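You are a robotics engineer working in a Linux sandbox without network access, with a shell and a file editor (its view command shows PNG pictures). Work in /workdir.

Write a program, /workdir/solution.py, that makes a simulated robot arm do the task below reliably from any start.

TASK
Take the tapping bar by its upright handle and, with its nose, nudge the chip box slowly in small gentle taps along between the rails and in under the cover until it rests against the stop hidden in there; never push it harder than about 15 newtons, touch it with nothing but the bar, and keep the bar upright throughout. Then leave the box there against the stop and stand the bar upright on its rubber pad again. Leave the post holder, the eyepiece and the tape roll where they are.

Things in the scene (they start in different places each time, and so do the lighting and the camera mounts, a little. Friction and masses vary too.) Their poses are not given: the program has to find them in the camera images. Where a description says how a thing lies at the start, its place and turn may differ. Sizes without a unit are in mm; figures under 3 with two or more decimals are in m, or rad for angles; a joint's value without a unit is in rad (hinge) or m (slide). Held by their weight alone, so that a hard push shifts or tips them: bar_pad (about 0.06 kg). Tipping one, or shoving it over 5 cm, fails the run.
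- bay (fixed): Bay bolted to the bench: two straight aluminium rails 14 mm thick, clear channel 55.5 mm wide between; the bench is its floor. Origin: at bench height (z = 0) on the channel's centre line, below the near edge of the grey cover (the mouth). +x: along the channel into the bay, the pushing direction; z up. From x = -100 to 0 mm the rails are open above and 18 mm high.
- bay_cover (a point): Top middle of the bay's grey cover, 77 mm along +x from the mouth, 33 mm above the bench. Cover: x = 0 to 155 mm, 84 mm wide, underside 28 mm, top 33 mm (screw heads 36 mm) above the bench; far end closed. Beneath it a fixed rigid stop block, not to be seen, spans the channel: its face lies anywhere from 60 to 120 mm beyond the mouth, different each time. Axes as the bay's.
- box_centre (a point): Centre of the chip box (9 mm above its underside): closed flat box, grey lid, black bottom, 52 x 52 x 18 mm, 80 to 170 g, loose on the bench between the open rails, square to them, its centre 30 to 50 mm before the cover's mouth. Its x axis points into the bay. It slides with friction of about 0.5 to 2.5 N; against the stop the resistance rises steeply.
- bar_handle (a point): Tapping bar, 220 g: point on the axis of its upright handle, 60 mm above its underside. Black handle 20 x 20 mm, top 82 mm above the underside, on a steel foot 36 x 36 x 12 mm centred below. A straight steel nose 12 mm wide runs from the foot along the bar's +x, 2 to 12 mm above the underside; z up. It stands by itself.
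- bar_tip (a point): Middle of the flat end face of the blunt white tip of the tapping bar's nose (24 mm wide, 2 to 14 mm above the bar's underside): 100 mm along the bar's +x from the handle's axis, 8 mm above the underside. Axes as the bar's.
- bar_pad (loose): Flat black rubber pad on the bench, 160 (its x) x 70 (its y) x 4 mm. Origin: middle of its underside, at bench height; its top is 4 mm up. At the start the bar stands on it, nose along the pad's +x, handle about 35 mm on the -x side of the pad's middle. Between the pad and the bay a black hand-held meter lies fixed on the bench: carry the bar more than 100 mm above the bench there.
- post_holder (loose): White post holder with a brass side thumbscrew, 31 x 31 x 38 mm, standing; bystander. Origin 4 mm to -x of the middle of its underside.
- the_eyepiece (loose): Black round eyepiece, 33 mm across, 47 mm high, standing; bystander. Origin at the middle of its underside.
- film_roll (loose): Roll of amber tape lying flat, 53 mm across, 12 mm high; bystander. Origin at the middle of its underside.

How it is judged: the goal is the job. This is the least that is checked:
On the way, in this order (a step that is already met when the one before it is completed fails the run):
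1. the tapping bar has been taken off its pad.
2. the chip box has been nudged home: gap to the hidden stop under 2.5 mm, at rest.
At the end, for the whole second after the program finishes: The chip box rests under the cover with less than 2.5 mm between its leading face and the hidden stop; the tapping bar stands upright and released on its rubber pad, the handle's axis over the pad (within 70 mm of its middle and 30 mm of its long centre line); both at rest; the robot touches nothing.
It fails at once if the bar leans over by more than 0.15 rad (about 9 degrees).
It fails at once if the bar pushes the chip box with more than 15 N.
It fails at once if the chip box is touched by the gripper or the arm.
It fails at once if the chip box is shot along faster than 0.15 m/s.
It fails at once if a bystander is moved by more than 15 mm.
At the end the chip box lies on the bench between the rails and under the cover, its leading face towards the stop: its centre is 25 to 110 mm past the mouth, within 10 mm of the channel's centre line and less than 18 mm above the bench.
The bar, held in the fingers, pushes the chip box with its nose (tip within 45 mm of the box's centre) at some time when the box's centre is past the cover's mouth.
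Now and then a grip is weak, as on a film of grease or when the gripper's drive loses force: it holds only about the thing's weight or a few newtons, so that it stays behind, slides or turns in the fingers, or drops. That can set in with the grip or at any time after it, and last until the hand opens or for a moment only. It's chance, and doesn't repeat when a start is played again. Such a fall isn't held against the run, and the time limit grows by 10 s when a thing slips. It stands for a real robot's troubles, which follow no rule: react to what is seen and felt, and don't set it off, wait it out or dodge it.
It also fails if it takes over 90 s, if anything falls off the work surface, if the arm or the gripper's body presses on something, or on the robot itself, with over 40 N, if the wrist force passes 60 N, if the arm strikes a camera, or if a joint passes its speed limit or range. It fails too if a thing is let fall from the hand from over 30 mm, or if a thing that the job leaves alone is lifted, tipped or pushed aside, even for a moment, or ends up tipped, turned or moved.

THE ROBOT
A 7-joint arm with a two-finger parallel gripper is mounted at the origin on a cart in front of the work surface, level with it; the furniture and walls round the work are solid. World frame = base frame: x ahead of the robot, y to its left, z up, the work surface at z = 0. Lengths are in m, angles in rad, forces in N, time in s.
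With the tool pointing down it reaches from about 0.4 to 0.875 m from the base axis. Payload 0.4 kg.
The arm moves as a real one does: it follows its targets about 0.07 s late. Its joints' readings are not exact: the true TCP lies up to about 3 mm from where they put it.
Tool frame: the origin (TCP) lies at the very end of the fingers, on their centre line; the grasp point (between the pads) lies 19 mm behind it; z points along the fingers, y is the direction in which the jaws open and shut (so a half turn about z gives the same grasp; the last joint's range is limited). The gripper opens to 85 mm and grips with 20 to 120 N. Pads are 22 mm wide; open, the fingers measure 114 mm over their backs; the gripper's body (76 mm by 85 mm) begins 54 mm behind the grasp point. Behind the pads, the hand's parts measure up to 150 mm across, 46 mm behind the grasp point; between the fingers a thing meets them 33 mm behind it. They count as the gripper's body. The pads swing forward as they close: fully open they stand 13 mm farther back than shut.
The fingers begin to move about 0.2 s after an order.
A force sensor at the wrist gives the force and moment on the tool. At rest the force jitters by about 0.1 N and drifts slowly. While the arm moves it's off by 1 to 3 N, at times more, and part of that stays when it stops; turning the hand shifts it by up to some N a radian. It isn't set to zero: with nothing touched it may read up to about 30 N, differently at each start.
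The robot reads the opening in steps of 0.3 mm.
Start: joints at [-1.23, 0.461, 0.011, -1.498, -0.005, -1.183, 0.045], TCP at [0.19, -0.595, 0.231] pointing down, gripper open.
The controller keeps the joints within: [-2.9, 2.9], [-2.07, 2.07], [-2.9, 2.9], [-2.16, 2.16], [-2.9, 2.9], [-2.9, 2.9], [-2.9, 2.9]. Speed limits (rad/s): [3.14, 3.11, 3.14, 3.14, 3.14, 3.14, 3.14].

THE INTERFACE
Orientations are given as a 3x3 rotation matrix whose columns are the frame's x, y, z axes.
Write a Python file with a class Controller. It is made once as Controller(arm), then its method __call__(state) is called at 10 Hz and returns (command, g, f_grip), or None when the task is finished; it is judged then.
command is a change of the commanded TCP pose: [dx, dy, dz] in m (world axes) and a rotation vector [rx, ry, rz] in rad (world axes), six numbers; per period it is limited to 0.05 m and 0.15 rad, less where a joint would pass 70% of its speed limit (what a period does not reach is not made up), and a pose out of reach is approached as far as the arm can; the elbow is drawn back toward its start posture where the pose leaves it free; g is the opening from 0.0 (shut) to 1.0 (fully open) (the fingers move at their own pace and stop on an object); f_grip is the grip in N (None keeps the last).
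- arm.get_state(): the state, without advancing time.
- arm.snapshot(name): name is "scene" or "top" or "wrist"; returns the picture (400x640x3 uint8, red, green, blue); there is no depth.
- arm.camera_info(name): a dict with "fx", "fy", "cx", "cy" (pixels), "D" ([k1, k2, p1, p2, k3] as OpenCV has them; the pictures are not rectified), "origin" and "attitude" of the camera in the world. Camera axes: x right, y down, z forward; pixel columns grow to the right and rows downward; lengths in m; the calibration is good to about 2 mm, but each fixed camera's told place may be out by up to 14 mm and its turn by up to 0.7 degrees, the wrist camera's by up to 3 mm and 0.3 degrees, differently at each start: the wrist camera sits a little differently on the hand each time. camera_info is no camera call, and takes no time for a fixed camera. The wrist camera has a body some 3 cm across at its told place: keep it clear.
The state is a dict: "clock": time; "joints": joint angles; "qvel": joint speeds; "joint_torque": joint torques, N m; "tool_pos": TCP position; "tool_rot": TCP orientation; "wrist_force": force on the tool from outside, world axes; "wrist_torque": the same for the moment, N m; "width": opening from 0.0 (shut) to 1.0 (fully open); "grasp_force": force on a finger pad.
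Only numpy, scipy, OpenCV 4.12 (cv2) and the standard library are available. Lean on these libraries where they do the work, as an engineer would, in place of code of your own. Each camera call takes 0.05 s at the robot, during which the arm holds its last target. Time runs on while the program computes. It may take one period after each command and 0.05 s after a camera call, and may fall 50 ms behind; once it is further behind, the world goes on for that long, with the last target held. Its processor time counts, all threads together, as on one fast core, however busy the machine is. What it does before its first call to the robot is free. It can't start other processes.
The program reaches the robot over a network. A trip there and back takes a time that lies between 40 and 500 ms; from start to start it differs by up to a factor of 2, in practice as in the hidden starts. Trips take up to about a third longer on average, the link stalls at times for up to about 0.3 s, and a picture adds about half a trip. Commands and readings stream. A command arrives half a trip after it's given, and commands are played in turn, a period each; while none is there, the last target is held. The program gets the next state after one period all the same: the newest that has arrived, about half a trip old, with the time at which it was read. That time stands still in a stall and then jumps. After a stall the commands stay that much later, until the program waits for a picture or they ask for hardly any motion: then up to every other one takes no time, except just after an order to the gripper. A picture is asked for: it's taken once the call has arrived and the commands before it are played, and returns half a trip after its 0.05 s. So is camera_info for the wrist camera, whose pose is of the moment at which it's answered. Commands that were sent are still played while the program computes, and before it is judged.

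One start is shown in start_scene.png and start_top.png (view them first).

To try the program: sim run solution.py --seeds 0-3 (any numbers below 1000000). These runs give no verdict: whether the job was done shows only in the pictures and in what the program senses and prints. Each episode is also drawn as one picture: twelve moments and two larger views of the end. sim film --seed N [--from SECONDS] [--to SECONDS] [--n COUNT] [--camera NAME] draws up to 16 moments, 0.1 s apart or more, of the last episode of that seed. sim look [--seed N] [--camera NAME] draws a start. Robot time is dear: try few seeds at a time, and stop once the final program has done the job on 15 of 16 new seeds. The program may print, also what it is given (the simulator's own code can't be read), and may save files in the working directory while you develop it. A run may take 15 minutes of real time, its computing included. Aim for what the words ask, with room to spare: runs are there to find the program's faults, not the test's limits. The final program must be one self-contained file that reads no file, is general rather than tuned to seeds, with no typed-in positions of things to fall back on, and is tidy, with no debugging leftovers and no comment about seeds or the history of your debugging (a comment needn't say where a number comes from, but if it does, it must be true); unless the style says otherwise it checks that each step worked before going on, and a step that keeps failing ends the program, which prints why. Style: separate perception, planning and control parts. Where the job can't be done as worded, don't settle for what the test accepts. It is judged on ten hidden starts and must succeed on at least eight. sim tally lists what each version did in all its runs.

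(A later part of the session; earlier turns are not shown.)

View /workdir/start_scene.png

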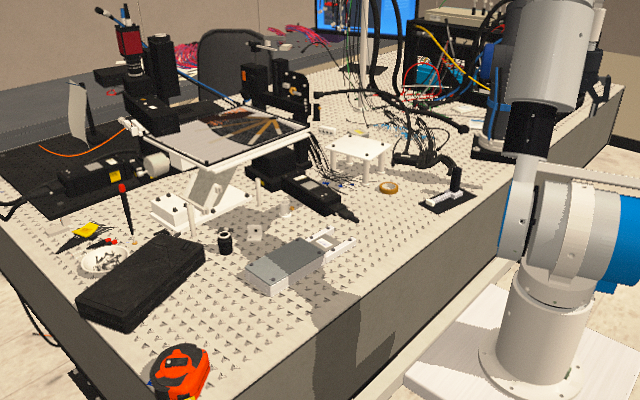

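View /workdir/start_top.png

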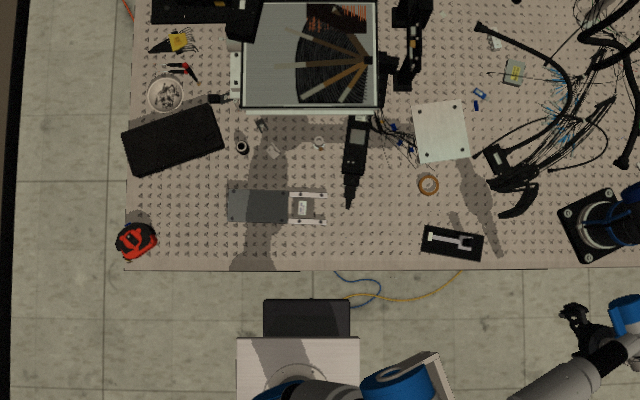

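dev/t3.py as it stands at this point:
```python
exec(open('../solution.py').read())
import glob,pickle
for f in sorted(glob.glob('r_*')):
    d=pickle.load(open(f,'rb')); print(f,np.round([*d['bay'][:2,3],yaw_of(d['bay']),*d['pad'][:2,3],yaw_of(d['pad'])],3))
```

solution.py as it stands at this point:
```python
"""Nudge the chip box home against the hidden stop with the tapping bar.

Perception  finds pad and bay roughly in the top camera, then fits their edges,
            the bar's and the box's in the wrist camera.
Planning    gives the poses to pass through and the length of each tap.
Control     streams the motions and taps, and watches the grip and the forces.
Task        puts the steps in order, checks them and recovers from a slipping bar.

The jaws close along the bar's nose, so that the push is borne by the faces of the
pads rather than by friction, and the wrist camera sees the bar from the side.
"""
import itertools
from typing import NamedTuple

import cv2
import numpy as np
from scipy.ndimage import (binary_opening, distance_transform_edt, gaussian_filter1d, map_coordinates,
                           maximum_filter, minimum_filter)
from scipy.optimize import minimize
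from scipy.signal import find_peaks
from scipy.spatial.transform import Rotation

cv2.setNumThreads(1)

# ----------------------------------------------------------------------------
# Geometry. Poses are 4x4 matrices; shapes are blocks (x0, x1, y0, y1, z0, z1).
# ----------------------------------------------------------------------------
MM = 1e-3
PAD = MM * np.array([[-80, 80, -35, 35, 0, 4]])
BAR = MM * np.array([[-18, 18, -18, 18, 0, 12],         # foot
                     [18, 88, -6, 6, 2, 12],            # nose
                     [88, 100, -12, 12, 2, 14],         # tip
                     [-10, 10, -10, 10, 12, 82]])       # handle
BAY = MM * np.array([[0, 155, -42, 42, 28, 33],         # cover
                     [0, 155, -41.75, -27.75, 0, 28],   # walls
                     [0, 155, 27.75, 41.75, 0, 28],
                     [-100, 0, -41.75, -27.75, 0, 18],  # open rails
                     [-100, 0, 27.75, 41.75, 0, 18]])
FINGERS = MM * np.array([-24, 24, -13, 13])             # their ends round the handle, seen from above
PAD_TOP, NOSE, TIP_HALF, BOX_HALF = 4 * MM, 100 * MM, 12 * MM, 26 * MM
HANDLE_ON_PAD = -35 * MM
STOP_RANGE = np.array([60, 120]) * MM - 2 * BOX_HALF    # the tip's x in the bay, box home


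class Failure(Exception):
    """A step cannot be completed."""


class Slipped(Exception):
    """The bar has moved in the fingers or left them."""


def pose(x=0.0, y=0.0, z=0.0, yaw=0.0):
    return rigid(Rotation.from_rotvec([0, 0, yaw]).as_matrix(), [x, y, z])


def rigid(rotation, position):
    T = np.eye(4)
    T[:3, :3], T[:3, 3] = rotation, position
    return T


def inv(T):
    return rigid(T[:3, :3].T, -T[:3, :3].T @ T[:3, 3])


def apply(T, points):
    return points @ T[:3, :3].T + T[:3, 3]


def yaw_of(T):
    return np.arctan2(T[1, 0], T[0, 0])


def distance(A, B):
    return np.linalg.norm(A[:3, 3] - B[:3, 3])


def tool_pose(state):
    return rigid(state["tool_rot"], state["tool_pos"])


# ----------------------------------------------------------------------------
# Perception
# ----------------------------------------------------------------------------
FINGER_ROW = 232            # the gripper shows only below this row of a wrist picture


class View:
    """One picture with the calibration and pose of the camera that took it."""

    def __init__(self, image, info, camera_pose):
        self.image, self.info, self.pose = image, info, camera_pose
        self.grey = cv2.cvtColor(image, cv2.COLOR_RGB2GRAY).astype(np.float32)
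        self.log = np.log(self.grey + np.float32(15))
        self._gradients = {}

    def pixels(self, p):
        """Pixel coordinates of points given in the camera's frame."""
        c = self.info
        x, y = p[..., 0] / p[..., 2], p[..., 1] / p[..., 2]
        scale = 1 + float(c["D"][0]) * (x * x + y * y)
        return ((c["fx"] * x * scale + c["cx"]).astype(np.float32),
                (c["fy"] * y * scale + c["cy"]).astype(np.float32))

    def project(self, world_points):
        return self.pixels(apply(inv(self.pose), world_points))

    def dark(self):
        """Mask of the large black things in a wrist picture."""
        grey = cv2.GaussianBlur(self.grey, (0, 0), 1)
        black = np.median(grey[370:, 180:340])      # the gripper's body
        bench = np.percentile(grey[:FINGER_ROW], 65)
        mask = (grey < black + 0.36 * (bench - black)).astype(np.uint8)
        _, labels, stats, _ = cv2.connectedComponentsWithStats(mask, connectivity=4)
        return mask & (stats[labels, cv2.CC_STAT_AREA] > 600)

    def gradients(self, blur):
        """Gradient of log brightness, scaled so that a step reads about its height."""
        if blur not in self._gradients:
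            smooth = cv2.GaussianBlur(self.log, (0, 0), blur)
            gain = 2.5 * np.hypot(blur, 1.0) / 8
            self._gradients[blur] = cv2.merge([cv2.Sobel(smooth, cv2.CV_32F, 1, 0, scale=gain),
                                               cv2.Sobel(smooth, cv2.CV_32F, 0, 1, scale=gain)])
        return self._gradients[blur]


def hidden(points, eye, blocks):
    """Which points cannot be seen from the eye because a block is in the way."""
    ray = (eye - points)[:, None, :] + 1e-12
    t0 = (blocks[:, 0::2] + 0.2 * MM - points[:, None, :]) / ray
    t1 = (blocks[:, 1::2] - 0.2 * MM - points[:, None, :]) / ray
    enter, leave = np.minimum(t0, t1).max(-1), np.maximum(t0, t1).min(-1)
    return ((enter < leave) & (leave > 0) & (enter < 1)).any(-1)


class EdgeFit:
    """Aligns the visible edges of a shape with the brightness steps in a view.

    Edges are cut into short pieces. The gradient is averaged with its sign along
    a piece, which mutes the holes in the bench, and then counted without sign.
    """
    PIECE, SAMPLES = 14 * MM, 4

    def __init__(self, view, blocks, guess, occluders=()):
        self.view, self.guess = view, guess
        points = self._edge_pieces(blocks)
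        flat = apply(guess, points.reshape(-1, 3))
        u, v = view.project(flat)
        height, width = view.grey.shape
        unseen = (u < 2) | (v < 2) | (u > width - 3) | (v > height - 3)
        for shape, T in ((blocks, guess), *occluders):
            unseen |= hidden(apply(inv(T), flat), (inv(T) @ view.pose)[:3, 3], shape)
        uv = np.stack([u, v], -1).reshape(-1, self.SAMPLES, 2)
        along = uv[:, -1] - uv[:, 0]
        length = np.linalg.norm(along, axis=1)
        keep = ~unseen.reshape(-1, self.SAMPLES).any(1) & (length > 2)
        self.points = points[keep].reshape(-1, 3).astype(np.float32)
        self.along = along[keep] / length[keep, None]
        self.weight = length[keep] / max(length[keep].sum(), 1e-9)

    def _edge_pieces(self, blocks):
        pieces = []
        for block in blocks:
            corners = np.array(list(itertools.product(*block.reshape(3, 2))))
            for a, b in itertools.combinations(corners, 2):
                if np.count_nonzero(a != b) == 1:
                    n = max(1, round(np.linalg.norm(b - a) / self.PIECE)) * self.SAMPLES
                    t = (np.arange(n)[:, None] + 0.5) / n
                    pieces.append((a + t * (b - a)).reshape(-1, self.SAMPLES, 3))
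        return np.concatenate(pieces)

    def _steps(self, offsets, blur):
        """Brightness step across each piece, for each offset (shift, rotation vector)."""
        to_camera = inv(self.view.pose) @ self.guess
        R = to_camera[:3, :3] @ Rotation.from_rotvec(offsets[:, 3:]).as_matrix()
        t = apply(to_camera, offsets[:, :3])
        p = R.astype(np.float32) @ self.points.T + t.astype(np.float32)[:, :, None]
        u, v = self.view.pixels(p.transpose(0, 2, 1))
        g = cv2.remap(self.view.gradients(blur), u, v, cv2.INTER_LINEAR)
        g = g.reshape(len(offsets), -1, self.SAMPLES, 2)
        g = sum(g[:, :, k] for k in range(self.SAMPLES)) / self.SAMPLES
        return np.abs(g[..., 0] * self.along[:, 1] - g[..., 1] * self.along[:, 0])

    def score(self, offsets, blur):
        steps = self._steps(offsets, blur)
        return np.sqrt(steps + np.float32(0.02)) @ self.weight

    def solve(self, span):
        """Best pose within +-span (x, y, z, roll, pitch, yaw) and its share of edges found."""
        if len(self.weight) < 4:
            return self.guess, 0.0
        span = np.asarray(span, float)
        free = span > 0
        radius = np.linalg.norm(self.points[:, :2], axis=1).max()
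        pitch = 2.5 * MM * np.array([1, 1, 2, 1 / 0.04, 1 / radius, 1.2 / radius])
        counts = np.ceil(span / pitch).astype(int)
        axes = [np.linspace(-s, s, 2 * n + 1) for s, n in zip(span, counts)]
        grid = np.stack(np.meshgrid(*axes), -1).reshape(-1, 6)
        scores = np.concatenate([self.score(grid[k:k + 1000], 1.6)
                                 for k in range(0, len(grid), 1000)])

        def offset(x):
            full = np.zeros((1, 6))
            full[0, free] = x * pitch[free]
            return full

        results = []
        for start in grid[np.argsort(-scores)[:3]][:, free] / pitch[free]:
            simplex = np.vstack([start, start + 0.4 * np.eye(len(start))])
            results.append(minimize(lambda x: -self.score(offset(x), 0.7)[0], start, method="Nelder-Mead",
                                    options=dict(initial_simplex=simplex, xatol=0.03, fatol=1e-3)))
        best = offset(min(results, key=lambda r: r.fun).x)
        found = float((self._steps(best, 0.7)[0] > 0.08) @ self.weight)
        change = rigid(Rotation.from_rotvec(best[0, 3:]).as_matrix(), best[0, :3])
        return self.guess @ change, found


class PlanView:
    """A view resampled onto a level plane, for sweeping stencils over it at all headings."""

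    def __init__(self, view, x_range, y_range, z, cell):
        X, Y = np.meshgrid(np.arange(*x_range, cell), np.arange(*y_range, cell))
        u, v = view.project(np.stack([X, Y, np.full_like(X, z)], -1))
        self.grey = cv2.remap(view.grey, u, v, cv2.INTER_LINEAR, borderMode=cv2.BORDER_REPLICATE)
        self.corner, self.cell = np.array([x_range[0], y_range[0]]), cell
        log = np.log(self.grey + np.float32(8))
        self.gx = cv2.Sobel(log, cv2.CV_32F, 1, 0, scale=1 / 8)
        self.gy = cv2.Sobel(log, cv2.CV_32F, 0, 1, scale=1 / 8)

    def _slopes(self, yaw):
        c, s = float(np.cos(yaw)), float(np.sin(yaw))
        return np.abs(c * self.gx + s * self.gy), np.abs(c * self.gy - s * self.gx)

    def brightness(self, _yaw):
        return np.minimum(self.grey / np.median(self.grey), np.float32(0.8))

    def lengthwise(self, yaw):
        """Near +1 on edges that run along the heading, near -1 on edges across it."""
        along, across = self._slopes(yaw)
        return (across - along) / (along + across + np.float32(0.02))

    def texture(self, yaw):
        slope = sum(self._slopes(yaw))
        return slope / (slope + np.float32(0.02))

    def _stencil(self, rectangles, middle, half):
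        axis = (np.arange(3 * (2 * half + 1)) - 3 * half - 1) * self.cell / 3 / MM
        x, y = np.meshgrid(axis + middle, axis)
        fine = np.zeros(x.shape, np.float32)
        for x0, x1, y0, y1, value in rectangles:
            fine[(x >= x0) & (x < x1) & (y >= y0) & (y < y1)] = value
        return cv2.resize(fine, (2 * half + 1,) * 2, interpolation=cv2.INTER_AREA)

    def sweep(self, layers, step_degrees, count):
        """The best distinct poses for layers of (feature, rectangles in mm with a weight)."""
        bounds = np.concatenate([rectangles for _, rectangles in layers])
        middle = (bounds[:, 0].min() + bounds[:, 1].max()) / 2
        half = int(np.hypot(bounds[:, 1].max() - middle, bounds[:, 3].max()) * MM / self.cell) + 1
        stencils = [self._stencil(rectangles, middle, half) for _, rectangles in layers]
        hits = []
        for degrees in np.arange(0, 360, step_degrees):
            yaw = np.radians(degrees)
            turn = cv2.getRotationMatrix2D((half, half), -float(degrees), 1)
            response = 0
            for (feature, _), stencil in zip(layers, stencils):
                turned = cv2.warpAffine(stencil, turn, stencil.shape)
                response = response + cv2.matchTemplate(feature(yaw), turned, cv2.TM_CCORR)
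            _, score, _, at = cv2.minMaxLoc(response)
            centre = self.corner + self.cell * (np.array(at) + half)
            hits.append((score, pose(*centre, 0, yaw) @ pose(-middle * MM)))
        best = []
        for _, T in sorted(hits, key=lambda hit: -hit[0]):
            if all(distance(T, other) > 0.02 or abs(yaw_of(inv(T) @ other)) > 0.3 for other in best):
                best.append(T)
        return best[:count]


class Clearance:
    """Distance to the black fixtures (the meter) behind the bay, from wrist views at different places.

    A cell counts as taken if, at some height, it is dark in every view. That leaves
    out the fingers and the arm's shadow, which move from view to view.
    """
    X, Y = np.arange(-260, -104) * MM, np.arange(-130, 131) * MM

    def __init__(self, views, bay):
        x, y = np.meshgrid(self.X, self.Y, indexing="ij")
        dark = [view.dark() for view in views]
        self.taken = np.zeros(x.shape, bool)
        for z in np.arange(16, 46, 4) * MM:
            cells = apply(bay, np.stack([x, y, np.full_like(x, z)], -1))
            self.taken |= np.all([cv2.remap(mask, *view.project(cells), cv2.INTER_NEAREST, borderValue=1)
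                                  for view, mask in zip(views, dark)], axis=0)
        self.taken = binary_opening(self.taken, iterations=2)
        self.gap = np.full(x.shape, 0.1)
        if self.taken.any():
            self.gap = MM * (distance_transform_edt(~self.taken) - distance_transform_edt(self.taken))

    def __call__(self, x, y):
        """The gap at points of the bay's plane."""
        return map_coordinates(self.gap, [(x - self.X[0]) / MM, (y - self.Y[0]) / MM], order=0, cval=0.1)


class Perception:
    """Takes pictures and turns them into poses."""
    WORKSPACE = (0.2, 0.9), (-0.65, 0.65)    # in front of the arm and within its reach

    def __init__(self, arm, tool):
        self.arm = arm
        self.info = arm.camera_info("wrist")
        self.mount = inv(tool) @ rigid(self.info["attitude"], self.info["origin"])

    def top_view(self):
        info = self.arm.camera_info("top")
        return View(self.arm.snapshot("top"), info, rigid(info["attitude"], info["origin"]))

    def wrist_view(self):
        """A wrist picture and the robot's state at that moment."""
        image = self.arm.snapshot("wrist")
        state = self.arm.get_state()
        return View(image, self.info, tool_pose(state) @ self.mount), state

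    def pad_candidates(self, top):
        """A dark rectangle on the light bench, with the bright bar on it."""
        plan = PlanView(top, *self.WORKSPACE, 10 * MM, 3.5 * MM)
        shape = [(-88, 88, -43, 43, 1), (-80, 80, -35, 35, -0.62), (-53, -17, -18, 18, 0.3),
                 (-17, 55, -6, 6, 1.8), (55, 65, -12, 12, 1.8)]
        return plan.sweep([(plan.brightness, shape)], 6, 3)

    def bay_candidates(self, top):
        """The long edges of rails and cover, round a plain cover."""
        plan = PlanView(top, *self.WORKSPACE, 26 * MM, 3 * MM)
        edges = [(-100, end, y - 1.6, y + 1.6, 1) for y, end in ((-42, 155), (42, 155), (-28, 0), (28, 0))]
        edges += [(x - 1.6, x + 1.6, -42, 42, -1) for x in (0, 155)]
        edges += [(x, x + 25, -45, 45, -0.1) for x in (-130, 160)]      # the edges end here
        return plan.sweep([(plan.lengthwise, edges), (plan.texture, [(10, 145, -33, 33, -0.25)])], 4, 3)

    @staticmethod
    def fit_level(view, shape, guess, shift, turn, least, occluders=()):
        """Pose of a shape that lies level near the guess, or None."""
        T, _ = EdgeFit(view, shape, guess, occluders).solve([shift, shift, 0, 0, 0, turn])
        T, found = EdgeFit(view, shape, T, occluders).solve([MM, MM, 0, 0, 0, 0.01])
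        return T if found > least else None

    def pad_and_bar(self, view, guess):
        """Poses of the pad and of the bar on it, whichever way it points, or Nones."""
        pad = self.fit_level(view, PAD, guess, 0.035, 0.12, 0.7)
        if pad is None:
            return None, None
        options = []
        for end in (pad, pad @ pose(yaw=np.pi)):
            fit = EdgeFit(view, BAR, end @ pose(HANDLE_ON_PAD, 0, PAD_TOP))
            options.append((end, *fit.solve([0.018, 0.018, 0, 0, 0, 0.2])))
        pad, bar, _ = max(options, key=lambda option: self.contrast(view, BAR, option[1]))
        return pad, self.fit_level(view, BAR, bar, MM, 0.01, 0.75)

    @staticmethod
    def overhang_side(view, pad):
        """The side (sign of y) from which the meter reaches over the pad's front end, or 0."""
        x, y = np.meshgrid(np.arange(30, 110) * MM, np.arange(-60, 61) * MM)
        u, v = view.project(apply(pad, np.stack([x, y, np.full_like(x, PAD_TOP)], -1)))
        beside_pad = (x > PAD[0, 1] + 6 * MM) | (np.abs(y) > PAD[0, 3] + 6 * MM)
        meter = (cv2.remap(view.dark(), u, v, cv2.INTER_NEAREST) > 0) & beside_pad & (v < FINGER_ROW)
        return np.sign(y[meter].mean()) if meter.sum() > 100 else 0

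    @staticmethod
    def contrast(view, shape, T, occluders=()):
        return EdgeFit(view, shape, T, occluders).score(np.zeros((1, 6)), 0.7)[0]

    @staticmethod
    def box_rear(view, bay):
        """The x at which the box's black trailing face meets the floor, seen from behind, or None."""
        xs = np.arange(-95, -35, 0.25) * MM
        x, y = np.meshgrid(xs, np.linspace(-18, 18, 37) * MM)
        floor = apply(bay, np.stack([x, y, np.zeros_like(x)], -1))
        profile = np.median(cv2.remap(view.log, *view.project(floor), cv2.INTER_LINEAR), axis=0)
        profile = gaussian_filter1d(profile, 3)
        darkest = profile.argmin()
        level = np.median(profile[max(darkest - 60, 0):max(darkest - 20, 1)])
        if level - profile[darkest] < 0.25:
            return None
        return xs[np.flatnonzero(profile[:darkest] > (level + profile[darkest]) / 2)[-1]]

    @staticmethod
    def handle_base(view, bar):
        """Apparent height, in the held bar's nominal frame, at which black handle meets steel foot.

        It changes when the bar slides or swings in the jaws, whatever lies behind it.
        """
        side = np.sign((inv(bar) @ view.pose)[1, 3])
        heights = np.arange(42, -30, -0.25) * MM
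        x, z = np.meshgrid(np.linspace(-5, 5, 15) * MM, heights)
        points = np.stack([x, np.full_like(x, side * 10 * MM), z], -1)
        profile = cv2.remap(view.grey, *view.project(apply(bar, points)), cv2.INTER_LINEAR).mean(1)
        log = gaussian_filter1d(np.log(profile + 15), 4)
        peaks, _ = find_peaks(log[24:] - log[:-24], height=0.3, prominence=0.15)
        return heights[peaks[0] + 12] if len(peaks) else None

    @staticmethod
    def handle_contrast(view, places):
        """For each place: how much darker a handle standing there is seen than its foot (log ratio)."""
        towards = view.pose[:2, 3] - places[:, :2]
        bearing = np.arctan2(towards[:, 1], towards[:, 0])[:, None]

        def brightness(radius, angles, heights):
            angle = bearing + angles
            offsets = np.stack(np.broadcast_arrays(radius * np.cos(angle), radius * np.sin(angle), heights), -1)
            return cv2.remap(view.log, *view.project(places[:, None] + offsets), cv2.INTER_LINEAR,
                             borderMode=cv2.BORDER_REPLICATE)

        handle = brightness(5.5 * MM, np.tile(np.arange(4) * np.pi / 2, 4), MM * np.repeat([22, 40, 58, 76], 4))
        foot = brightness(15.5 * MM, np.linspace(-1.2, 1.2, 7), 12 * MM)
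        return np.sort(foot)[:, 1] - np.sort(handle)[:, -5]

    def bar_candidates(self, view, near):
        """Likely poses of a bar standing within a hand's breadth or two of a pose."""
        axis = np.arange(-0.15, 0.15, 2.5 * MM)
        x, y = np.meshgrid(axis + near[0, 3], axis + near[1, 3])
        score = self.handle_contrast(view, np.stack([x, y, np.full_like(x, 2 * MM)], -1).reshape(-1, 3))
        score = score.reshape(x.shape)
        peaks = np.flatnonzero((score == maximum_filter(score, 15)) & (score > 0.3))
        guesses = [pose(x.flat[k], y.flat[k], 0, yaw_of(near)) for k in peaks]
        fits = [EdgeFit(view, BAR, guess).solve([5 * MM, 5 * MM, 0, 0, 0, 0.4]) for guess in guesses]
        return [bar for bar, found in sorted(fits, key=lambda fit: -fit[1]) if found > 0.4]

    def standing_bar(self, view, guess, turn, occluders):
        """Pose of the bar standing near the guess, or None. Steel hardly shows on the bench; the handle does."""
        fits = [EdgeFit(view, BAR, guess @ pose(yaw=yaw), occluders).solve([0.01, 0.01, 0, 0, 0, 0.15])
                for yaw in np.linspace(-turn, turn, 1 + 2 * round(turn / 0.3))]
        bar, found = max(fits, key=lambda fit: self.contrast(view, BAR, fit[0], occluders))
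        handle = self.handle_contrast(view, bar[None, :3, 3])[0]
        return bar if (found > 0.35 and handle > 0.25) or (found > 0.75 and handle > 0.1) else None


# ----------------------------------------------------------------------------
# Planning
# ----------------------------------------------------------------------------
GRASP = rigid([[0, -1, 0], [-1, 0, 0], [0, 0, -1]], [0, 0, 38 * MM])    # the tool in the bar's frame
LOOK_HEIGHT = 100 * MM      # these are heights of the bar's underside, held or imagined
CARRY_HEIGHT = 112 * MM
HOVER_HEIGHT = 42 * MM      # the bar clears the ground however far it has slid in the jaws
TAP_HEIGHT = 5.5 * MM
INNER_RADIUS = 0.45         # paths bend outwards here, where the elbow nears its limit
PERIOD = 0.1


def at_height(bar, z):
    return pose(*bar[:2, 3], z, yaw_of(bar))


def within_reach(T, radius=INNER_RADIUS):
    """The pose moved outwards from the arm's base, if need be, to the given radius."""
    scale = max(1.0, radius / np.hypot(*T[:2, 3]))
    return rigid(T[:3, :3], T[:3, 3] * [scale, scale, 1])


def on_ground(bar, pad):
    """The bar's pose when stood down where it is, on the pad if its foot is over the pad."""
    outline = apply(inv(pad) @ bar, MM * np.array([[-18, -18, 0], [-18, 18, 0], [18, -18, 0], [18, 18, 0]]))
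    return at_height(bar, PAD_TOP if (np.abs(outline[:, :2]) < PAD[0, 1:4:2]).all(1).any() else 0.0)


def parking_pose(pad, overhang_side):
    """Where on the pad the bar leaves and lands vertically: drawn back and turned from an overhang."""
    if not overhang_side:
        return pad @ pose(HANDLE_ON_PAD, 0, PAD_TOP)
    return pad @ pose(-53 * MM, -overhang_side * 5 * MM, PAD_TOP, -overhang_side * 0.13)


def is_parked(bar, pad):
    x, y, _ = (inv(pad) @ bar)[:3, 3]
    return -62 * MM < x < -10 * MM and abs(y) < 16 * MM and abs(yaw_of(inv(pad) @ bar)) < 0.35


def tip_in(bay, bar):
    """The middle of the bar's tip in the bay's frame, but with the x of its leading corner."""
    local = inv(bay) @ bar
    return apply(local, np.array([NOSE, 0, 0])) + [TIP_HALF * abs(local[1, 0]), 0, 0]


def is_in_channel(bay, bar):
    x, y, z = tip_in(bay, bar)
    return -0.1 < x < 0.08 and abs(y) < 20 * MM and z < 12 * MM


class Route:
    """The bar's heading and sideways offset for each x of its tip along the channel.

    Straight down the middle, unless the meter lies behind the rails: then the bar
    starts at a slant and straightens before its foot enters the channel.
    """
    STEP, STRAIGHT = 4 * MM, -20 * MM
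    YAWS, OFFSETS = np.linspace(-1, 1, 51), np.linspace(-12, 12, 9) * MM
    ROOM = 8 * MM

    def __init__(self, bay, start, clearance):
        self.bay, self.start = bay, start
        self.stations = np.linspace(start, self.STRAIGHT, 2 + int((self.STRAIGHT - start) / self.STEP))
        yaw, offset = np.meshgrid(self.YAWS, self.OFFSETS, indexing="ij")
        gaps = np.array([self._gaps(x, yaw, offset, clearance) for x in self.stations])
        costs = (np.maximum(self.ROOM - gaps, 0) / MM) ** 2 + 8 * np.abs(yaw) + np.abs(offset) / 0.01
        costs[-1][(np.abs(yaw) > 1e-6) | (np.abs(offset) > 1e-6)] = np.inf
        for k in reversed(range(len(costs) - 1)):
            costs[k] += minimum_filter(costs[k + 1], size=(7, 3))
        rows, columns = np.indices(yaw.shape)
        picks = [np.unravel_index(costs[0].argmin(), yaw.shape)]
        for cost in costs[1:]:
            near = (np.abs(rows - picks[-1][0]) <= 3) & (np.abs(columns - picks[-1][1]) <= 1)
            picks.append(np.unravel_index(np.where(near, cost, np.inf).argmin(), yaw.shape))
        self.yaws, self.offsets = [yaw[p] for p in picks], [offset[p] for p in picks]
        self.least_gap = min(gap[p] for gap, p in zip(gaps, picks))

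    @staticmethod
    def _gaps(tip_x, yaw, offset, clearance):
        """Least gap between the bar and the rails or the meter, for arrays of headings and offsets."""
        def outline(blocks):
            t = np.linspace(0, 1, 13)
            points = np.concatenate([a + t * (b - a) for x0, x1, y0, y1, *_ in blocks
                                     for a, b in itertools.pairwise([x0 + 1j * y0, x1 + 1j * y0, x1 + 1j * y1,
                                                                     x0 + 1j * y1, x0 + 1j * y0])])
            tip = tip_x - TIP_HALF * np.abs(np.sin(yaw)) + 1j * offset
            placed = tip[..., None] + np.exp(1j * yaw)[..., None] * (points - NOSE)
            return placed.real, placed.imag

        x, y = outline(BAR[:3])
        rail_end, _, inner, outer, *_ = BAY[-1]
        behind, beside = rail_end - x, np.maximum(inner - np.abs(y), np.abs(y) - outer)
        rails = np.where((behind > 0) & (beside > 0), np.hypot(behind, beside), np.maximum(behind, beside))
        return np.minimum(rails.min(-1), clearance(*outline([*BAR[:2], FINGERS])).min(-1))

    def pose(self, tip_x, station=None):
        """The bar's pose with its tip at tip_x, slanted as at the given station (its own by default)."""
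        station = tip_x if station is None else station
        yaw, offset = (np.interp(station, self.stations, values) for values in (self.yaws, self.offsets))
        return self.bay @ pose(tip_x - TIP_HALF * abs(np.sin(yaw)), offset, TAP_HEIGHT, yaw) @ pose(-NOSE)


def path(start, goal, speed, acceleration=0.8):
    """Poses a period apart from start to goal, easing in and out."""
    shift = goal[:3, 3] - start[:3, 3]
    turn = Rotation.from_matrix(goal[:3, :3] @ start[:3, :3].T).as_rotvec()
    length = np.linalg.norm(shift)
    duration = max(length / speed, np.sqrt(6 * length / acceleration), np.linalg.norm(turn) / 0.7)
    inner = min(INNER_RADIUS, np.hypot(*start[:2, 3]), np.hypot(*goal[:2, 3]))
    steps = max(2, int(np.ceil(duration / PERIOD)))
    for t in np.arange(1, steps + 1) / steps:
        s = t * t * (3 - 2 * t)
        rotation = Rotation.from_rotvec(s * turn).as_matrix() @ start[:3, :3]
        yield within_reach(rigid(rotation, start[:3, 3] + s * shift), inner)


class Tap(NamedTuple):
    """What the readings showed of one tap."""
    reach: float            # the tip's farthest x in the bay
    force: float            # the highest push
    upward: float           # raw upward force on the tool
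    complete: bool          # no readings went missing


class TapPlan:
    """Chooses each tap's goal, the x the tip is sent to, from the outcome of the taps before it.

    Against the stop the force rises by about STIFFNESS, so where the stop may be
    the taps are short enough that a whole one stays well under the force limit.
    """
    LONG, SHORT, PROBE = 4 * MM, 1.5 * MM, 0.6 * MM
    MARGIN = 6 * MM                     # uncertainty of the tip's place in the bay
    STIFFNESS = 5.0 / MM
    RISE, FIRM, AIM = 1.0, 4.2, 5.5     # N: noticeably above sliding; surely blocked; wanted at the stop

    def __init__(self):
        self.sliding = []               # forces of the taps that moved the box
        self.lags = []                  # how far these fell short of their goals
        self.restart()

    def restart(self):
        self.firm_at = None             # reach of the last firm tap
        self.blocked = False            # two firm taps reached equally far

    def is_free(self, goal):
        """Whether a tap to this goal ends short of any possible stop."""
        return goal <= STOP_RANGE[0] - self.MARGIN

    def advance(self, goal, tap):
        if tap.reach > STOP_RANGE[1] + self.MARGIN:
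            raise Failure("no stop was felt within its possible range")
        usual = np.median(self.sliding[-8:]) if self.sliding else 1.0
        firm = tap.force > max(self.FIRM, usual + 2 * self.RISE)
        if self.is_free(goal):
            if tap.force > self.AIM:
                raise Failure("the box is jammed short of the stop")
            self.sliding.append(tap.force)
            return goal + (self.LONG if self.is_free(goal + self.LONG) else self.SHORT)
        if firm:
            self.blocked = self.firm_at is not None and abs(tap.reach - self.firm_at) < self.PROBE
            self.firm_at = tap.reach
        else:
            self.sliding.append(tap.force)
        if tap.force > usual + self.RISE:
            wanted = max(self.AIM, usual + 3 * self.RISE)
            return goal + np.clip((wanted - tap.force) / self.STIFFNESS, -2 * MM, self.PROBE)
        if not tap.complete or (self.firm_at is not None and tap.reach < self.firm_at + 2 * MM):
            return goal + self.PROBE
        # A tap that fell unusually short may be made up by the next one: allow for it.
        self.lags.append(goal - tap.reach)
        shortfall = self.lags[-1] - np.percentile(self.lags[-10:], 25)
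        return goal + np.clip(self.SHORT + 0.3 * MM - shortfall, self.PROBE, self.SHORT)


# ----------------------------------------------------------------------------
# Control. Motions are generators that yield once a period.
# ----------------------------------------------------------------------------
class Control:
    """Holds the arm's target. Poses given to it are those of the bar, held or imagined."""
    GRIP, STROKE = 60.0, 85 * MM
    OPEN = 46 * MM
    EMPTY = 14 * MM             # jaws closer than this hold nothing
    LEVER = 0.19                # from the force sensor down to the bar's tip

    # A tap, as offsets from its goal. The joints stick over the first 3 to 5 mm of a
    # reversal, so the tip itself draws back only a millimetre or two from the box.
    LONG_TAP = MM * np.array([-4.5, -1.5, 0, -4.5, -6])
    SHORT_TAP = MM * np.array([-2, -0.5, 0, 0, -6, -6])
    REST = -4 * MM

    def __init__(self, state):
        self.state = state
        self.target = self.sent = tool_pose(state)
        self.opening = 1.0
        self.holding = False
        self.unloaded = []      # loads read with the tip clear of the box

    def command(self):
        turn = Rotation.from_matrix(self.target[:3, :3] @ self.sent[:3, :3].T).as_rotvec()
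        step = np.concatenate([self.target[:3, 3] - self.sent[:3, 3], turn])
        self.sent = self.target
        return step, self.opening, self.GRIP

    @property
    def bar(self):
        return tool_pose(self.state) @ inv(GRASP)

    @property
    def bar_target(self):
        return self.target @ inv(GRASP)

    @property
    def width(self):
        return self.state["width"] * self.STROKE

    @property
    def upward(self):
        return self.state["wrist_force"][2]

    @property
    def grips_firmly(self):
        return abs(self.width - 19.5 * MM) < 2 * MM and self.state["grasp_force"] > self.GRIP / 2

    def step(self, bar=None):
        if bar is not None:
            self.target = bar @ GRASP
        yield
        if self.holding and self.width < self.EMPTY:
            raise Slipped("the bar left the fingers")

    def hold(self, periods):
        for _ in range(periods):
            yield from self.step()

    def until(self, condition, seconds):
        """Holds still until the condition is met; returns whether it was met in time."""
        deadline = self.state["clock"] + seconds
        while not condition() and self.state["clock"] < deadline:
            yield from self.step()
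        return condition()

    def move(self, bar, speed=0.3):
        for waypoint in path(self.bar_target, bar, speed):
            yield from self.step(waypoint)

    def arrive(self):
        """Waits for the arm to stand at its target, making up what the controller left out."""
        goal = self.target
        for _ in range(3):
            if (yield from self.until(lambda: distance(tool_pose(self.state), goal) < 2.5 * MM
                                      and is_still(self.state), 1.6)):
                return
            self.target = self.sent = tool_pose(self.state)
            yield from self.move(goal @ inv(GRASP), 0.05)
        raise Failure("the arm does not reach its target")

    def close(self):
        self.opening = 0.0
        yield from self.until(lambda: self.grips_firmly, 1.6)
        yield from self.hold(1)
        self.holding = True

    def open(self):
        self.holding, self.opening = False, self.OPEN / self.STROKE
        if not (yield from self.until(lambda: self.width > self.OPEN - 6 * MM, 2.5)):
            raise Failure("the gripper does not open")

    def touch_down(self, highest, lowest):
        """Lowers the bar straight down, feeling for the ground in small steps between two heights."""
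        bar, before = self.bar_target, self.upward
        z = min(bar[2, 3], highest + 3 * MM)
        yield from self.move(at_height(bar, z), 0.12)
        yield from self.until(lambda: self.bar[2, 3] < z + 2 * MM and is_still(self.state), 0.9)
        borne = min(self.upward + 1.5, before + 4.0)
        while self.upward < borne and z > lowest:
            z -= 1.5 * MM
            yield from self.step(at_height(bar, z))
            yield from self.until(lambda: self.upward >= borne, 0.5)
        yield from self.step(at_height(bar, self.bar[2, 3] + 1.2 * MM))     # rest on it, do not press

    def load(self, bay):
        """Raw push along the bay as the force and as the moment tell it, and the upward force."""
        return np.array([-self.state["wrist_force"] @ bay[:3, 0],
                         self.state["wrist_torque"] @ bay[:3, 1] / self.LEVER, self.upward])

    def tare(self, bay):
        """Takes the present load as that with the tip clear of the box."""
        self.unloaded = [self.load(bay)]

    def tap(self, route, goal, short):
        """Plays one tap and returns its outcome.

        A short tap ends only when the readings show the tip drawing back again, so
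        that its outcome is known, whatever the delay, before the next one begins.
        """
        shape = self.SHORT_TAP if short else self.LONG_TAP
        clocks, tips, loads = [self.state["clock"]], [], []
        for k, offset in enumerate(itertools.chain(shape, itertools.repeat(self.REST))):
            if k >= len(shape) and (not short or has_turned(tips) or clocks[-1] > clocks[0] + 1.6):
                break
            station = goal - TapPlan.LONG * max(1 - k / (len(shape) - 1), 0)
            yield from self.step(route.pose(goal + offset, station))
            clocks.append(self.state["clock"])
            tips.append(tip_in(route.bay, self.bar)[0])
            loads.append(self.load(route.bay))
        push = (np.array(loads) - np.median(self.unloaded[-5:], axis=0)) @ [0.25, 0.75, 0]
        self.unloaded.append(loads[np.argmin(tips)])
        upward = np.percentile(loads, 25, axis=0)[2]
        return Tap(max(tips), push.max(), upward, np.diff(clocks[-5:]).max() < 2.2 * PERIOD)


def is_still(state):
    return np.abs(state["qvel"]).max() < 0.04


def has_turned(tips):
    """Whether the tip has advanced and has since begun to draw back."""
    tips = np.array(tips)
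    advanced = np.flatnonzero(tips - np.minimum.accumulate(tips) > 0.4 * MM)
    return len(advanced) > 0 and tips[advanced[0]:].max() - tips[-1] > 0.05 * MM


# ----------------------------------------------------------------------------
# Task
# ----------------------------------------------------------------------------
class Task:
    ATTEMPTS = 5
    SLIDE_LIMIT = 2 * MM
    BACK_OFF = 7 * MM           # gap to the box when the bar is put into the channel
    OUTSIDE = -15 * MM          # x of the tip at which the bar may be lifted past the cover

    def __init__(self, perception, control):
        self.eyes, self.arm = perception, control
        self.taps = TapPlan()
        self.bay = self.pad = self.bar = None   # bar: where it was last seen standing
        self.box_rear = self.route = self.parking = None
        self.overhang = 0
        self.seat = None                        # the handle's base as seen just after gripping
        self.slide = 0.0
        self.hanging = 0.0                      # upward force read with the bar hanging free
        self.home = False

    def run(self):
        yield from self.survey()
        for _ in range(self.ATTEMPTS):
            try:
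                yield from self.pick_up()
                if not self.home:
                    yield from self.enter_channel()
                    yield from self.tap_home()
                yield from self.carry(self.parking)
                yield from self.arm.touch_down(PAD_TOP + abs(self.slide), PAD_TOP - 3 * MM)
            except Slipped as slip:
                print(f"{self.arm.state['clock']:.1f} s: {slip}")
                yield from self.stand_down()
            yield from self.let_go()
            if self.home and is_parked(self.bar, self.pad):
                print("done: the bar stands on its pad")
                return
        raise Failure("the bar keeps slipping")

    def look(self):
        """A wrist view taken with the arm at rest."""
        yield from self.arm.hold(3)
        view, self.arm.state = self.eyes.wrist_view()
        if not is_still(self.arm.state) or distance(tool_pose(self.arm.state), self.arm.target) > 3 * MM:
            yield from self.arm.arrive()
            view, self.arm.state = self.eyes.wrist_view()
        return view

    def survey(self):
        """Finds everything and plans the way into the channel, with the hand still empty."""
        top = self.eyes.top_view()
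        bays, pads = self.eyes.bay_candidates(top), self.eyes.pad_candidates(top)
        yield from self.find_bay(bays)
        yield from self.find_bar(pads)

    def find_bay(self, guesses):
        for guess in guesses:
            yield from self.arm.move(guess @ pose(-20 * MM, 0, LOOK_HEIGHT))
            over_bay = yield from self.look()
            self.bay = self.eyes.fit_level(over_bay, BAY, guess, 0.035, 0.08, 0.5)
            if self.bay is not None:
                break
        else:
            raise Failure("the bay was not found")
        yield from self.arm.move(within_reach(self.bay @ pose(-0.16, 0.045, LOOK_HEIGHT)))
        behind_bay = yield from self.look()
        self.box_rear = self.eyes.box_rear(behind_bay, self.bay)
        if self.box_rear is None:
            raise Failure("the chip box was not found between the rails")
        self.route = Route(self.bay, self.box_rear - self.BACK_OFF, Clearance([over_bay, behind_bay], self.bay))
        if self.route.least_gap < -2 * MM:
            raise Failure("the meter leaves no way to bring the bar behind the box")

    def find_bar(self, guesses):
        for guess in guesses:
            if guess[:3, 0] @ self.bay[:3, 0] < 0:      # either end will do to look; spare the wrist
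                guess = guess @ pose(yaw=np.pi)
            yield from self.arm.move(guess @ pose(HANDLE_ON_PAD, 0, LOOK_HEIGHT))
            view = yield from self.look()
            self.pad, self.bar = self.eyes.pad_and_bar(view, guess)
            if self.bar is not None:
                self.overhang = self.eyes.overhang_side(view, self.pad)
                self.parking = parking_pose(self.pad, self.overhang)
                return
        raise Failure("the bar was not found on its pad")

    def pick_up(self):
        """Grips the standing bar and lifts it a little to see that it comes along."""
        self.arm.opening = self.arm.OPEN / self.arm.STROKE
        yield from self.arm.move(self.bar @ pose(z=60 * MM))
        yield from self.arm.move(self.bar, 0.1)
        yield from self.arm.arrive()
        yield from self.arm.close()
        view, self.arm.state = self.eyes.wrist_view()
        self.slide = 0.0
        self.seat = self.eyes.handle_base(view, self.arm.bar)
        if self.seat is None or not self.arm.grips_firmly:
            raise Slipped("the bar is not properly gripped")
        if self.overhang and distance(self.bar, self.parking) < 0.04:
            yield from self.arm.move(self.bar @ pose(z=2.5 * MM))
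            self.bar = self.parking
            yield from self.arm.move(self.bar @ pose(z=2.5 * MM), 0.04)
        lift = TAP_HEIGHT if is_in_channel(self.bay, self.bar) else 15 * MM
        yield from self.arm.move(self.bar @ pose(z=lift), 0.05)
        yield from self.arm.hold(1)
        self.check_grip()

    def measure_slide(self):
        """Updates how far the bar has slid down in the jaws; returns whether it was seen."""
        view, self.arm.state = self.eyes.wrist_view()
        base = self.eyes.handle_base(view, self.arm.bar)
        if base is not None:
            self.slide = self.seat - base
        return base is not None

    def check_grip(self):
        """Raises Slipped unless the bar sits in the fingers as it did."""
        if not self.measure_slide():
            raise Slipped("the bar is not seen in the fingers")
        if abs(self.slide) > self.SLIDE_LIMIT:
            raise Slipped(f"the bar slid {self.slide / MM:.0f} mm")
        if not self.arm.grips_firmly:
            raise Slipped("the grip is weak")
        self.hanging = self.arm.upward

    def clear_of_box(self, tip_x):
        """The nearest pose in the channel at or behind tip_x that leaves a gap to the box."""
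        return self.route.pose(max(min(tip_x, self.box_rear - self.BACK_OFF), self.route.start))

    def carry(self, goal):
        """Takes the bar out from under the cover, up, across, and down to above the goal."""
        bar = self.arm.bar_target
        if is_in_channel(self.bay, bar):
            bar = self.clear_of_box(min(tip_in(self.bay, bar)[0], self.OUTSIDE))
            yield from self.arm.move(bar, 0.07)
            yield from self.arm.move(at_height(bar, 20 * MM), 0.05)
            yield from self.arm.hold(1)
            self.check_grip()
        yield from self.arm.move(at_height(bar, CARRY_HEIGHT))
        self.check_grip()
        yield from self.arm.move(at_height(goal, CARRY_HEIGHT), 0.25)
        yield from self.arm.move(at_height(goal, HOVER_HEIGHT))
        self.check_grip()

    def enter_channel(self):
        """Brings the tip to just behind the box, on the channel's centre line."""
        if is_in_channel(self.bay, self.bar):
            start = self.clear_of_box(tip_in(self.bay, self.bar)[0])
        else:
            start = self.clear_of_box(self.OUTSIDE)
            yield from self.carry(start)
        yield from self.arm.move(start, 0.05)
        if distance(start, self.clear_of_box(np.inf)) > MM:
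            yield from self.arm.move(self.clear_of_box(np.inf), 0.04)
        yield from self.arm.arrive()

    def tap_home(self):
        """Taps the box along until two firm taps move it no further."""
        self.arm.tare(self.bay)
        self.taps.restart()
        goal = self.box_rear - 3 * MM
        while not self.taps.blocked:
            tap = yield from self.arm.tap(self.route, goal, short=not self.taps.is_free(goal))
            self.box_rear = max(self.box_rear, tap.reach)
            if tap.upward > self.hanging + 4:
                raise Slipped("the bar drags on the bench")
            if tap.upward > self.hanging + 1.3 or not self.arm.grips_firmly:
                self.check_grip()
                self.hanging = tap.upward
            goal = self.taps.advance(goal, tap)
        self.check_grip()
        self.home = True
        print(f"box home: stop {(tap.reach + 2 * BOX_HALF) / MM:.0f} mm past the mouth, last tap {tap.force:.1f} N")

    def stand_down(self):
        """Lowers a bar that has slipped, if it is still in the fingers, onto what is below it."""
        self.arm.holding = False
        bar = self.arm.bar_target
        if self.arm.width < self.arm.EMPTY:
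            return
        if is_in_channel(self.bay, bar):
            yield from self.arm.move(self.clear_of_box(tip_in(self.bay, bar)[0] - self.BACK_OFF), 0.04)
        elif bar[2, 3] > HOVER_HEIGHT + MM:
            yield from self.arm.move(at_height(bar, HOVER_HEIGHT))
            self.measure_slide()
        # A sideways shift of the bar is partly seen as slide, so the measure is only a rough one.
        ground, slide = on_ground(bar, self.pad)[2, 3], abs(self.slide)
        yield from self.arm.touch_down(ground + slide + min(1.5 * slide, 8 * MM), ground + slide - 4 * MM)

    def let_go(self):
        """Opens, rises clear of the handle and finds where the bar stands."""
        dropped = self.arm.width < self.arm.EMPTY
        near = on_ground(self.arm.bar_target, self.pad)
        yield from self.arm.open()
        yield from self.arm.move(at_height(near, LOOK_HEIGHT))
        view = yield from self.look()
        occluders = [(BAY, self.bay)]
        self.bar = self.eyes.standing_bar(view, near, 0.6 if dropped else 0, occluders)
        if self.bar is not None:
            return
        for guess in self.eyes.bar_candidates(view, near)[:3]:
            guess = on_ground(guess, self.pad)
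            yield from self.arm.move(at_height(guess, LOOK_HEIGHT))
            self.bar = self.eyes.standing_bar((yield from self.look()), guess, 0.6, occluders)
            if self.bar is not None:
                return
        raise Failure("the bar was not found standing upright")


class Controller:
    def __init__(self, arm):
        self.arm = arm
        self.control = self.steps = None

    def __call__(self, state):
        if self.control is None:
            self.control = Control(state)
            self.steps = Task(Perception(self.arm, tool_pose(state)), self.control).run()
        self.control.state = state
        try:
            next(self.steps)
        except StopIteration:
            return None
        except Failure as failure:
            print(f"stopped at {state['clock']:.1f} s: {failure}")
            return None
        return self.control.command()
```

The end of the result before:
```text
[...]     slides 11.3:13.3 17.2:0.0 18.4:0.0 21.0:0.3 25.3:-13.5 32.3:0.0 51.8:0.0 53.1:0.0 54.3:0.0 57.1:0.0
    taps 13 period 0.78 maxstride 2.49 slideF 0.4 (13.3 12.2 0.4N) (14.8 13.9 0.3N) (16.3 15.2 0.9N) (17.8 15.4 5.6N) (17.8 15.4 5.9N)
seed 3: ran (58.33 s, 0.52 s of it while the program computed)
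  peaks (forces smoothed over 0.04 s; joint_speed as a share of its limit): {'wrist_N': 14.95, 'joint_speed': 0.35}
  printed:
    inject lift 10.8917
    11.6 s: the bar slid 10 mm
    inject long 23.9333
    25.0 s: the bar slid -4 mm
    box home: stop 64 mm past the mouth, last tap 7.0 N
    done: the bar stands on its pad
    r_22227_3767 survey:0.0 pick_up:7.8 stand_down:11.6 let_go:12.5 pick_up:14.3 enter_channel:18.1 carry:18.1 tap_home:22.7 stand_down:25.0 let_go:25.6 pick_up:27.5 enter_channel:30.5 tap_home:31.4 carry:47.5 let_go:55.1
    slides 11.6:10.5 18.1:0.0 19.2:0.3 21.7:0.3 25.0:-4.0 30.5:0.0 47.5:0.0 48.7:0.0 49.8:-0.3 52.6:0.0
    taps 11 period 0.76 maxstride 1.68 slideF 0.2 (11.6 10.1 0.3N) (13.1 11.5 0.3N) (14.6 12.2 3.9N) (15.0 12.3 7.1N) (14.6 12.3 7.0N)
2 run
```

```bash
cd /workdir; sim film --seed 11 --from 43.4 --to 48.7 --n 16 --camera wrist
```

View /workdir/pics/part_3_11.png

```text
picture: /workdir/pics/part_3_11.png
```

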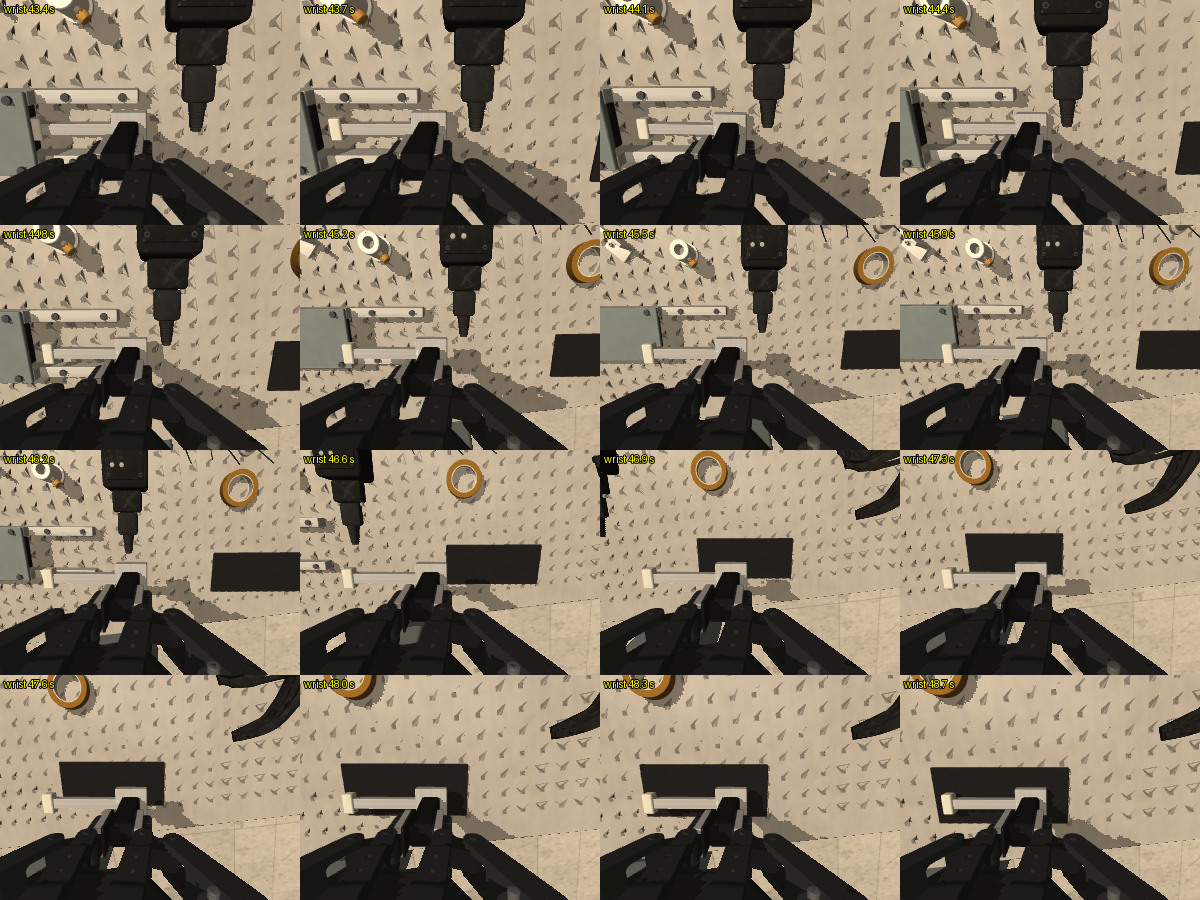

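```bash
cd /workdir/dev; python3 - <<'E'
s=open('../solution.py').read()
def sub(a,b,new):
    global s
    i=s.index(a); j=s.index(b,i); s=s[:i]+new+s[j:]
sub("    @staticmethod\n    def handle_base","    @staticmethod\n    def handle_contrast",'''    @staticmethod
    def handle_corner(view, bar):
        """Where the front corner of the held bar's black handle meets its steel foot, or None.

        The point is in the bar's nominal frame. The jaws fix its x, so one picture gives
        the rest, whatever lies behind the bar; it moves when the bar slides or swings.
        """
        eye = (inv(bar) @ view.pose)[:3, 3]
        face = np.sign(eye[1]) * HANDLE_HALF

        def first_step(x, z):
            """Index along the rows at which the handle's face first gives way to something brighter."""
            points = apply(bar, np.stack([x, np.full_like(x, face), z], -1))
            profile = cv2.remap(view.grey, *view.project(points), cv2.INTER_LINEAR).mean(1)
            log = gaussian_filter1d(np.log(profile + 15), 4)
            peaks, _ = find_peaks(log[24:] - log[:-24], height=0.2, prominence=0.1)
            return peaks[0] + 12 if len(peaks) else None

        heights, forward = np.arange(42, -30, -0.25) * MM, np.arange(0, 16, 0.08) * MM
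        base = first_step(*np.meshgrid(np.linspace(-5, 4, 15) * MM, heights))
        if base is None:
            return None
        front = first_step(*np.meshgrid(forward, heights[base] + np.linspace(5, 12, 8) * MM, indexing="ij"))
        if front is None:
            return None
        ray = np.array([forward[front], face, heights[base]]) - eye
        return eye + ray * (HANDLE_HALF - eye[0]) / ray[0]

''')
s=s.replace("PAD_TOP, NOSE, TIP_HALF, BOX_HALF = 4 * MM, 100 * MM, 12 * MM, 26 * MM","PAD_TOP, NOSE, TIP_HALF, HANDLE_HALF, BOX_HALF = MM * np.array([4, 100, 12, 10, 26])")
open('../solution.py','w').write(s)
E
cat > t11.py <<'E'
exec(open('../solution.py').read())
import glob,pickle
for f in sorted(glob.glob('r_*')):
    d=pickle.load(open(f,'rb')); out=[]; ref=None
    for v in d['V']:
        if v[3]['width']>.3: ref=None; continue
        c=Perception.handle_corner(View(*v[:3]),tool_pose(v[3])@inv(GRASP))
        if c is None: out.append('None'); continue
        if ref is None: ref=c; out.append('|'); continue
        e=(ref-c)*1e3; out.append('%.1f/%.1f'%(e[2],e[1]))
    if out: print(f[2:12],*out)
E
python3 t11.py
```

```text
20513_1375 | -0.4/0.1 0.0/-0.0 0.2/0.0 -0.1/0.1 -0.1/0.1 -0.1/0.1 -0.8/0.3
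20521_1379 | -0.8/-0.0 -0.7/0.2 -0.2/0.2 0.0/-0.0 0.5/-0.0 0.5/-0.2 -0.5/-0.0
20670_1509 | 0.0/0.0 0.0/0.0 | -0.2/0.1
20670_1511 | 0.5/-0.2 0.9/-0.3 | 0.2/-0.1
20673_1508 | 0.4/-0.1 -0.2/0.1 | -0.2/0.0
20689_1541 | -0.2/0.1 0.0/-0.0 |
20704_1550 | 0.0/0.0 -0.0/0.0 | 0.0/0.0
20833_1678 | 0.5/-0.2 1.2/-0.3 0.0/-0.0 1.2/-0.3 0.9/-0.3 0.7/-0.2 0.9/-0.3
20849_1680 | 0.0/0.0 0.0/0.0 -0.3/-0.0 0.9/-0.3 0.2/-0.1 0.2/-0.1 -0.4/0.1
20851_1679 | 0.7/-0.1 0.1/0.1 0.1/0.1 -0.4/0.1 0.4/-0.1 28.7/-9.4 -0.6/0.3
20852_1677 | 0.3/0.0 -0.0/0.0 0.3/0.0 0.5/0.0 0.3/0.0 -0.6/0.3 -0.2/0.2
20892_1710 | -36.8/12.4 -36.8/12.4 -36.8/12.4 -8.3/2.7 -36.8/12.4 -36.5/12.4 -36.6/12.2
20892_1718 | 0.0/0.0 0.0/0.0 -0.2/0.1 0.0/0.0 -0.2/0.1 -0.5/0.1 0.5/-0.1
21043_1829 | 0.0/0.0 0.3/0.0 -0.5/0.2 0.5/-0.2 -0.0/0.0 0.3/0.0
21046_1828 | 0.4/-0.1 0.4/-0.1 0.2/0.0 -0.2/0.0 38.3/-12.5 0.0/0.0
21059_1830 | | -0.5/0.2 -0.7/0.3 -0.2/0.2 -0.2/0.2 -0.7/0.3 -0.5/0.2
21086_1876 | 0.4/-0.1 0.4/-0.1 -0.2/0.1 0.3/0.0 0.1/0.1 0.0/0.0
21086_1890 | 40.4/-13.6 -1.7/0.6 -0.3/0.0 0.0/0.0 -0.4/0.1 0.3/0.0
21100_1873 | 0.0/0.0 0.0/-0.0 -0.6/0.1 0.0/-0.0 -0.0/0.0 -0.0/0.0
21715_3318 | -0.5/0.2
21729_3319 | 0.7/-0.3 0.2/-0.2 0.2/-0.2 0.2/-0.2 0.7/-0.3 -0.1/-0.2
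21729_3321 | 0.0/0.0 0.3/0.0 0.2/-0.1 0.5/-0.0 0.4/-0.1 32.0/-10.5
21732_3320 | 0.4/-0.1 20.6/-7.0 -0.1/-0.1 0.9/-0.3 0.9/-0.3 0.4/-0.1
21760_3363 | -0.3/0.0 -0.3/0.0 -0.3/0.0 0.2/-0.2 0.0/0.0 -0.7/0.2
21770_3353 | | -0.5/0.2 -0.3/0.0 -1.0/0.3 0.1/0.2 -0.4/0.3 -0.8/0.2
21910_3515 | -0.0/0.0 -0.0/0.0 -0.2/0.2 9.4/-1.2 | -0.0/0.0 26.9/-0.8 | 0.5/-0.2 0.3/-0.0 0.3/-0.0 0.7/-0.3
21947_3551 | | -0.3/0.0 -0.5/0.1 -0.2/0.1 8.3/-2.0 8.3/-2.0
21969_3550 | 0.0/0.0 0.4/-0.1 -0.6/0.3 5.2/0.0 | 0.0/0.0 0.4/-0.1 0.0/0.0 0.2/-0.1
22000_3590 | 7.7/0.9
22000_3591 | 9.7/-0.4
22125_3700 | 0.4/-0.1 0.4/-0.1 0.9/-0.3 6.8/0.1 | | 0.0/0.0 -0.3/0.0 16.5/-3.6 | 38.3/-12.4 0.3/0.0 -0.2/0.1 0.3/0.0
22179_3745 | 0.5/-0.2 0.3/-0.0 0.3/-0.0 | -0.3/-0.0 -0.5/0.1 0.0/-0.0 -0.6/0.3 -0.5/0.1
22227_3767 | 7.6/1.0 | -0.4/0.1 -0.6/0.3 -0.6/0.3 8.5/-4.3 | 0.0/-0.0 0.9/-0.3 0.0/-0.0 0.6/-0.3 0.0/0.0
22229_3766 | 8.7/1.5 | 0.3/0.0 -0.2/0.1 0.5/0.0 5.6/-6.9 | 0.4/-0.1 43.7/-14.3 0.4/-0.1 -0.4/0.1 0.0/0.0
```

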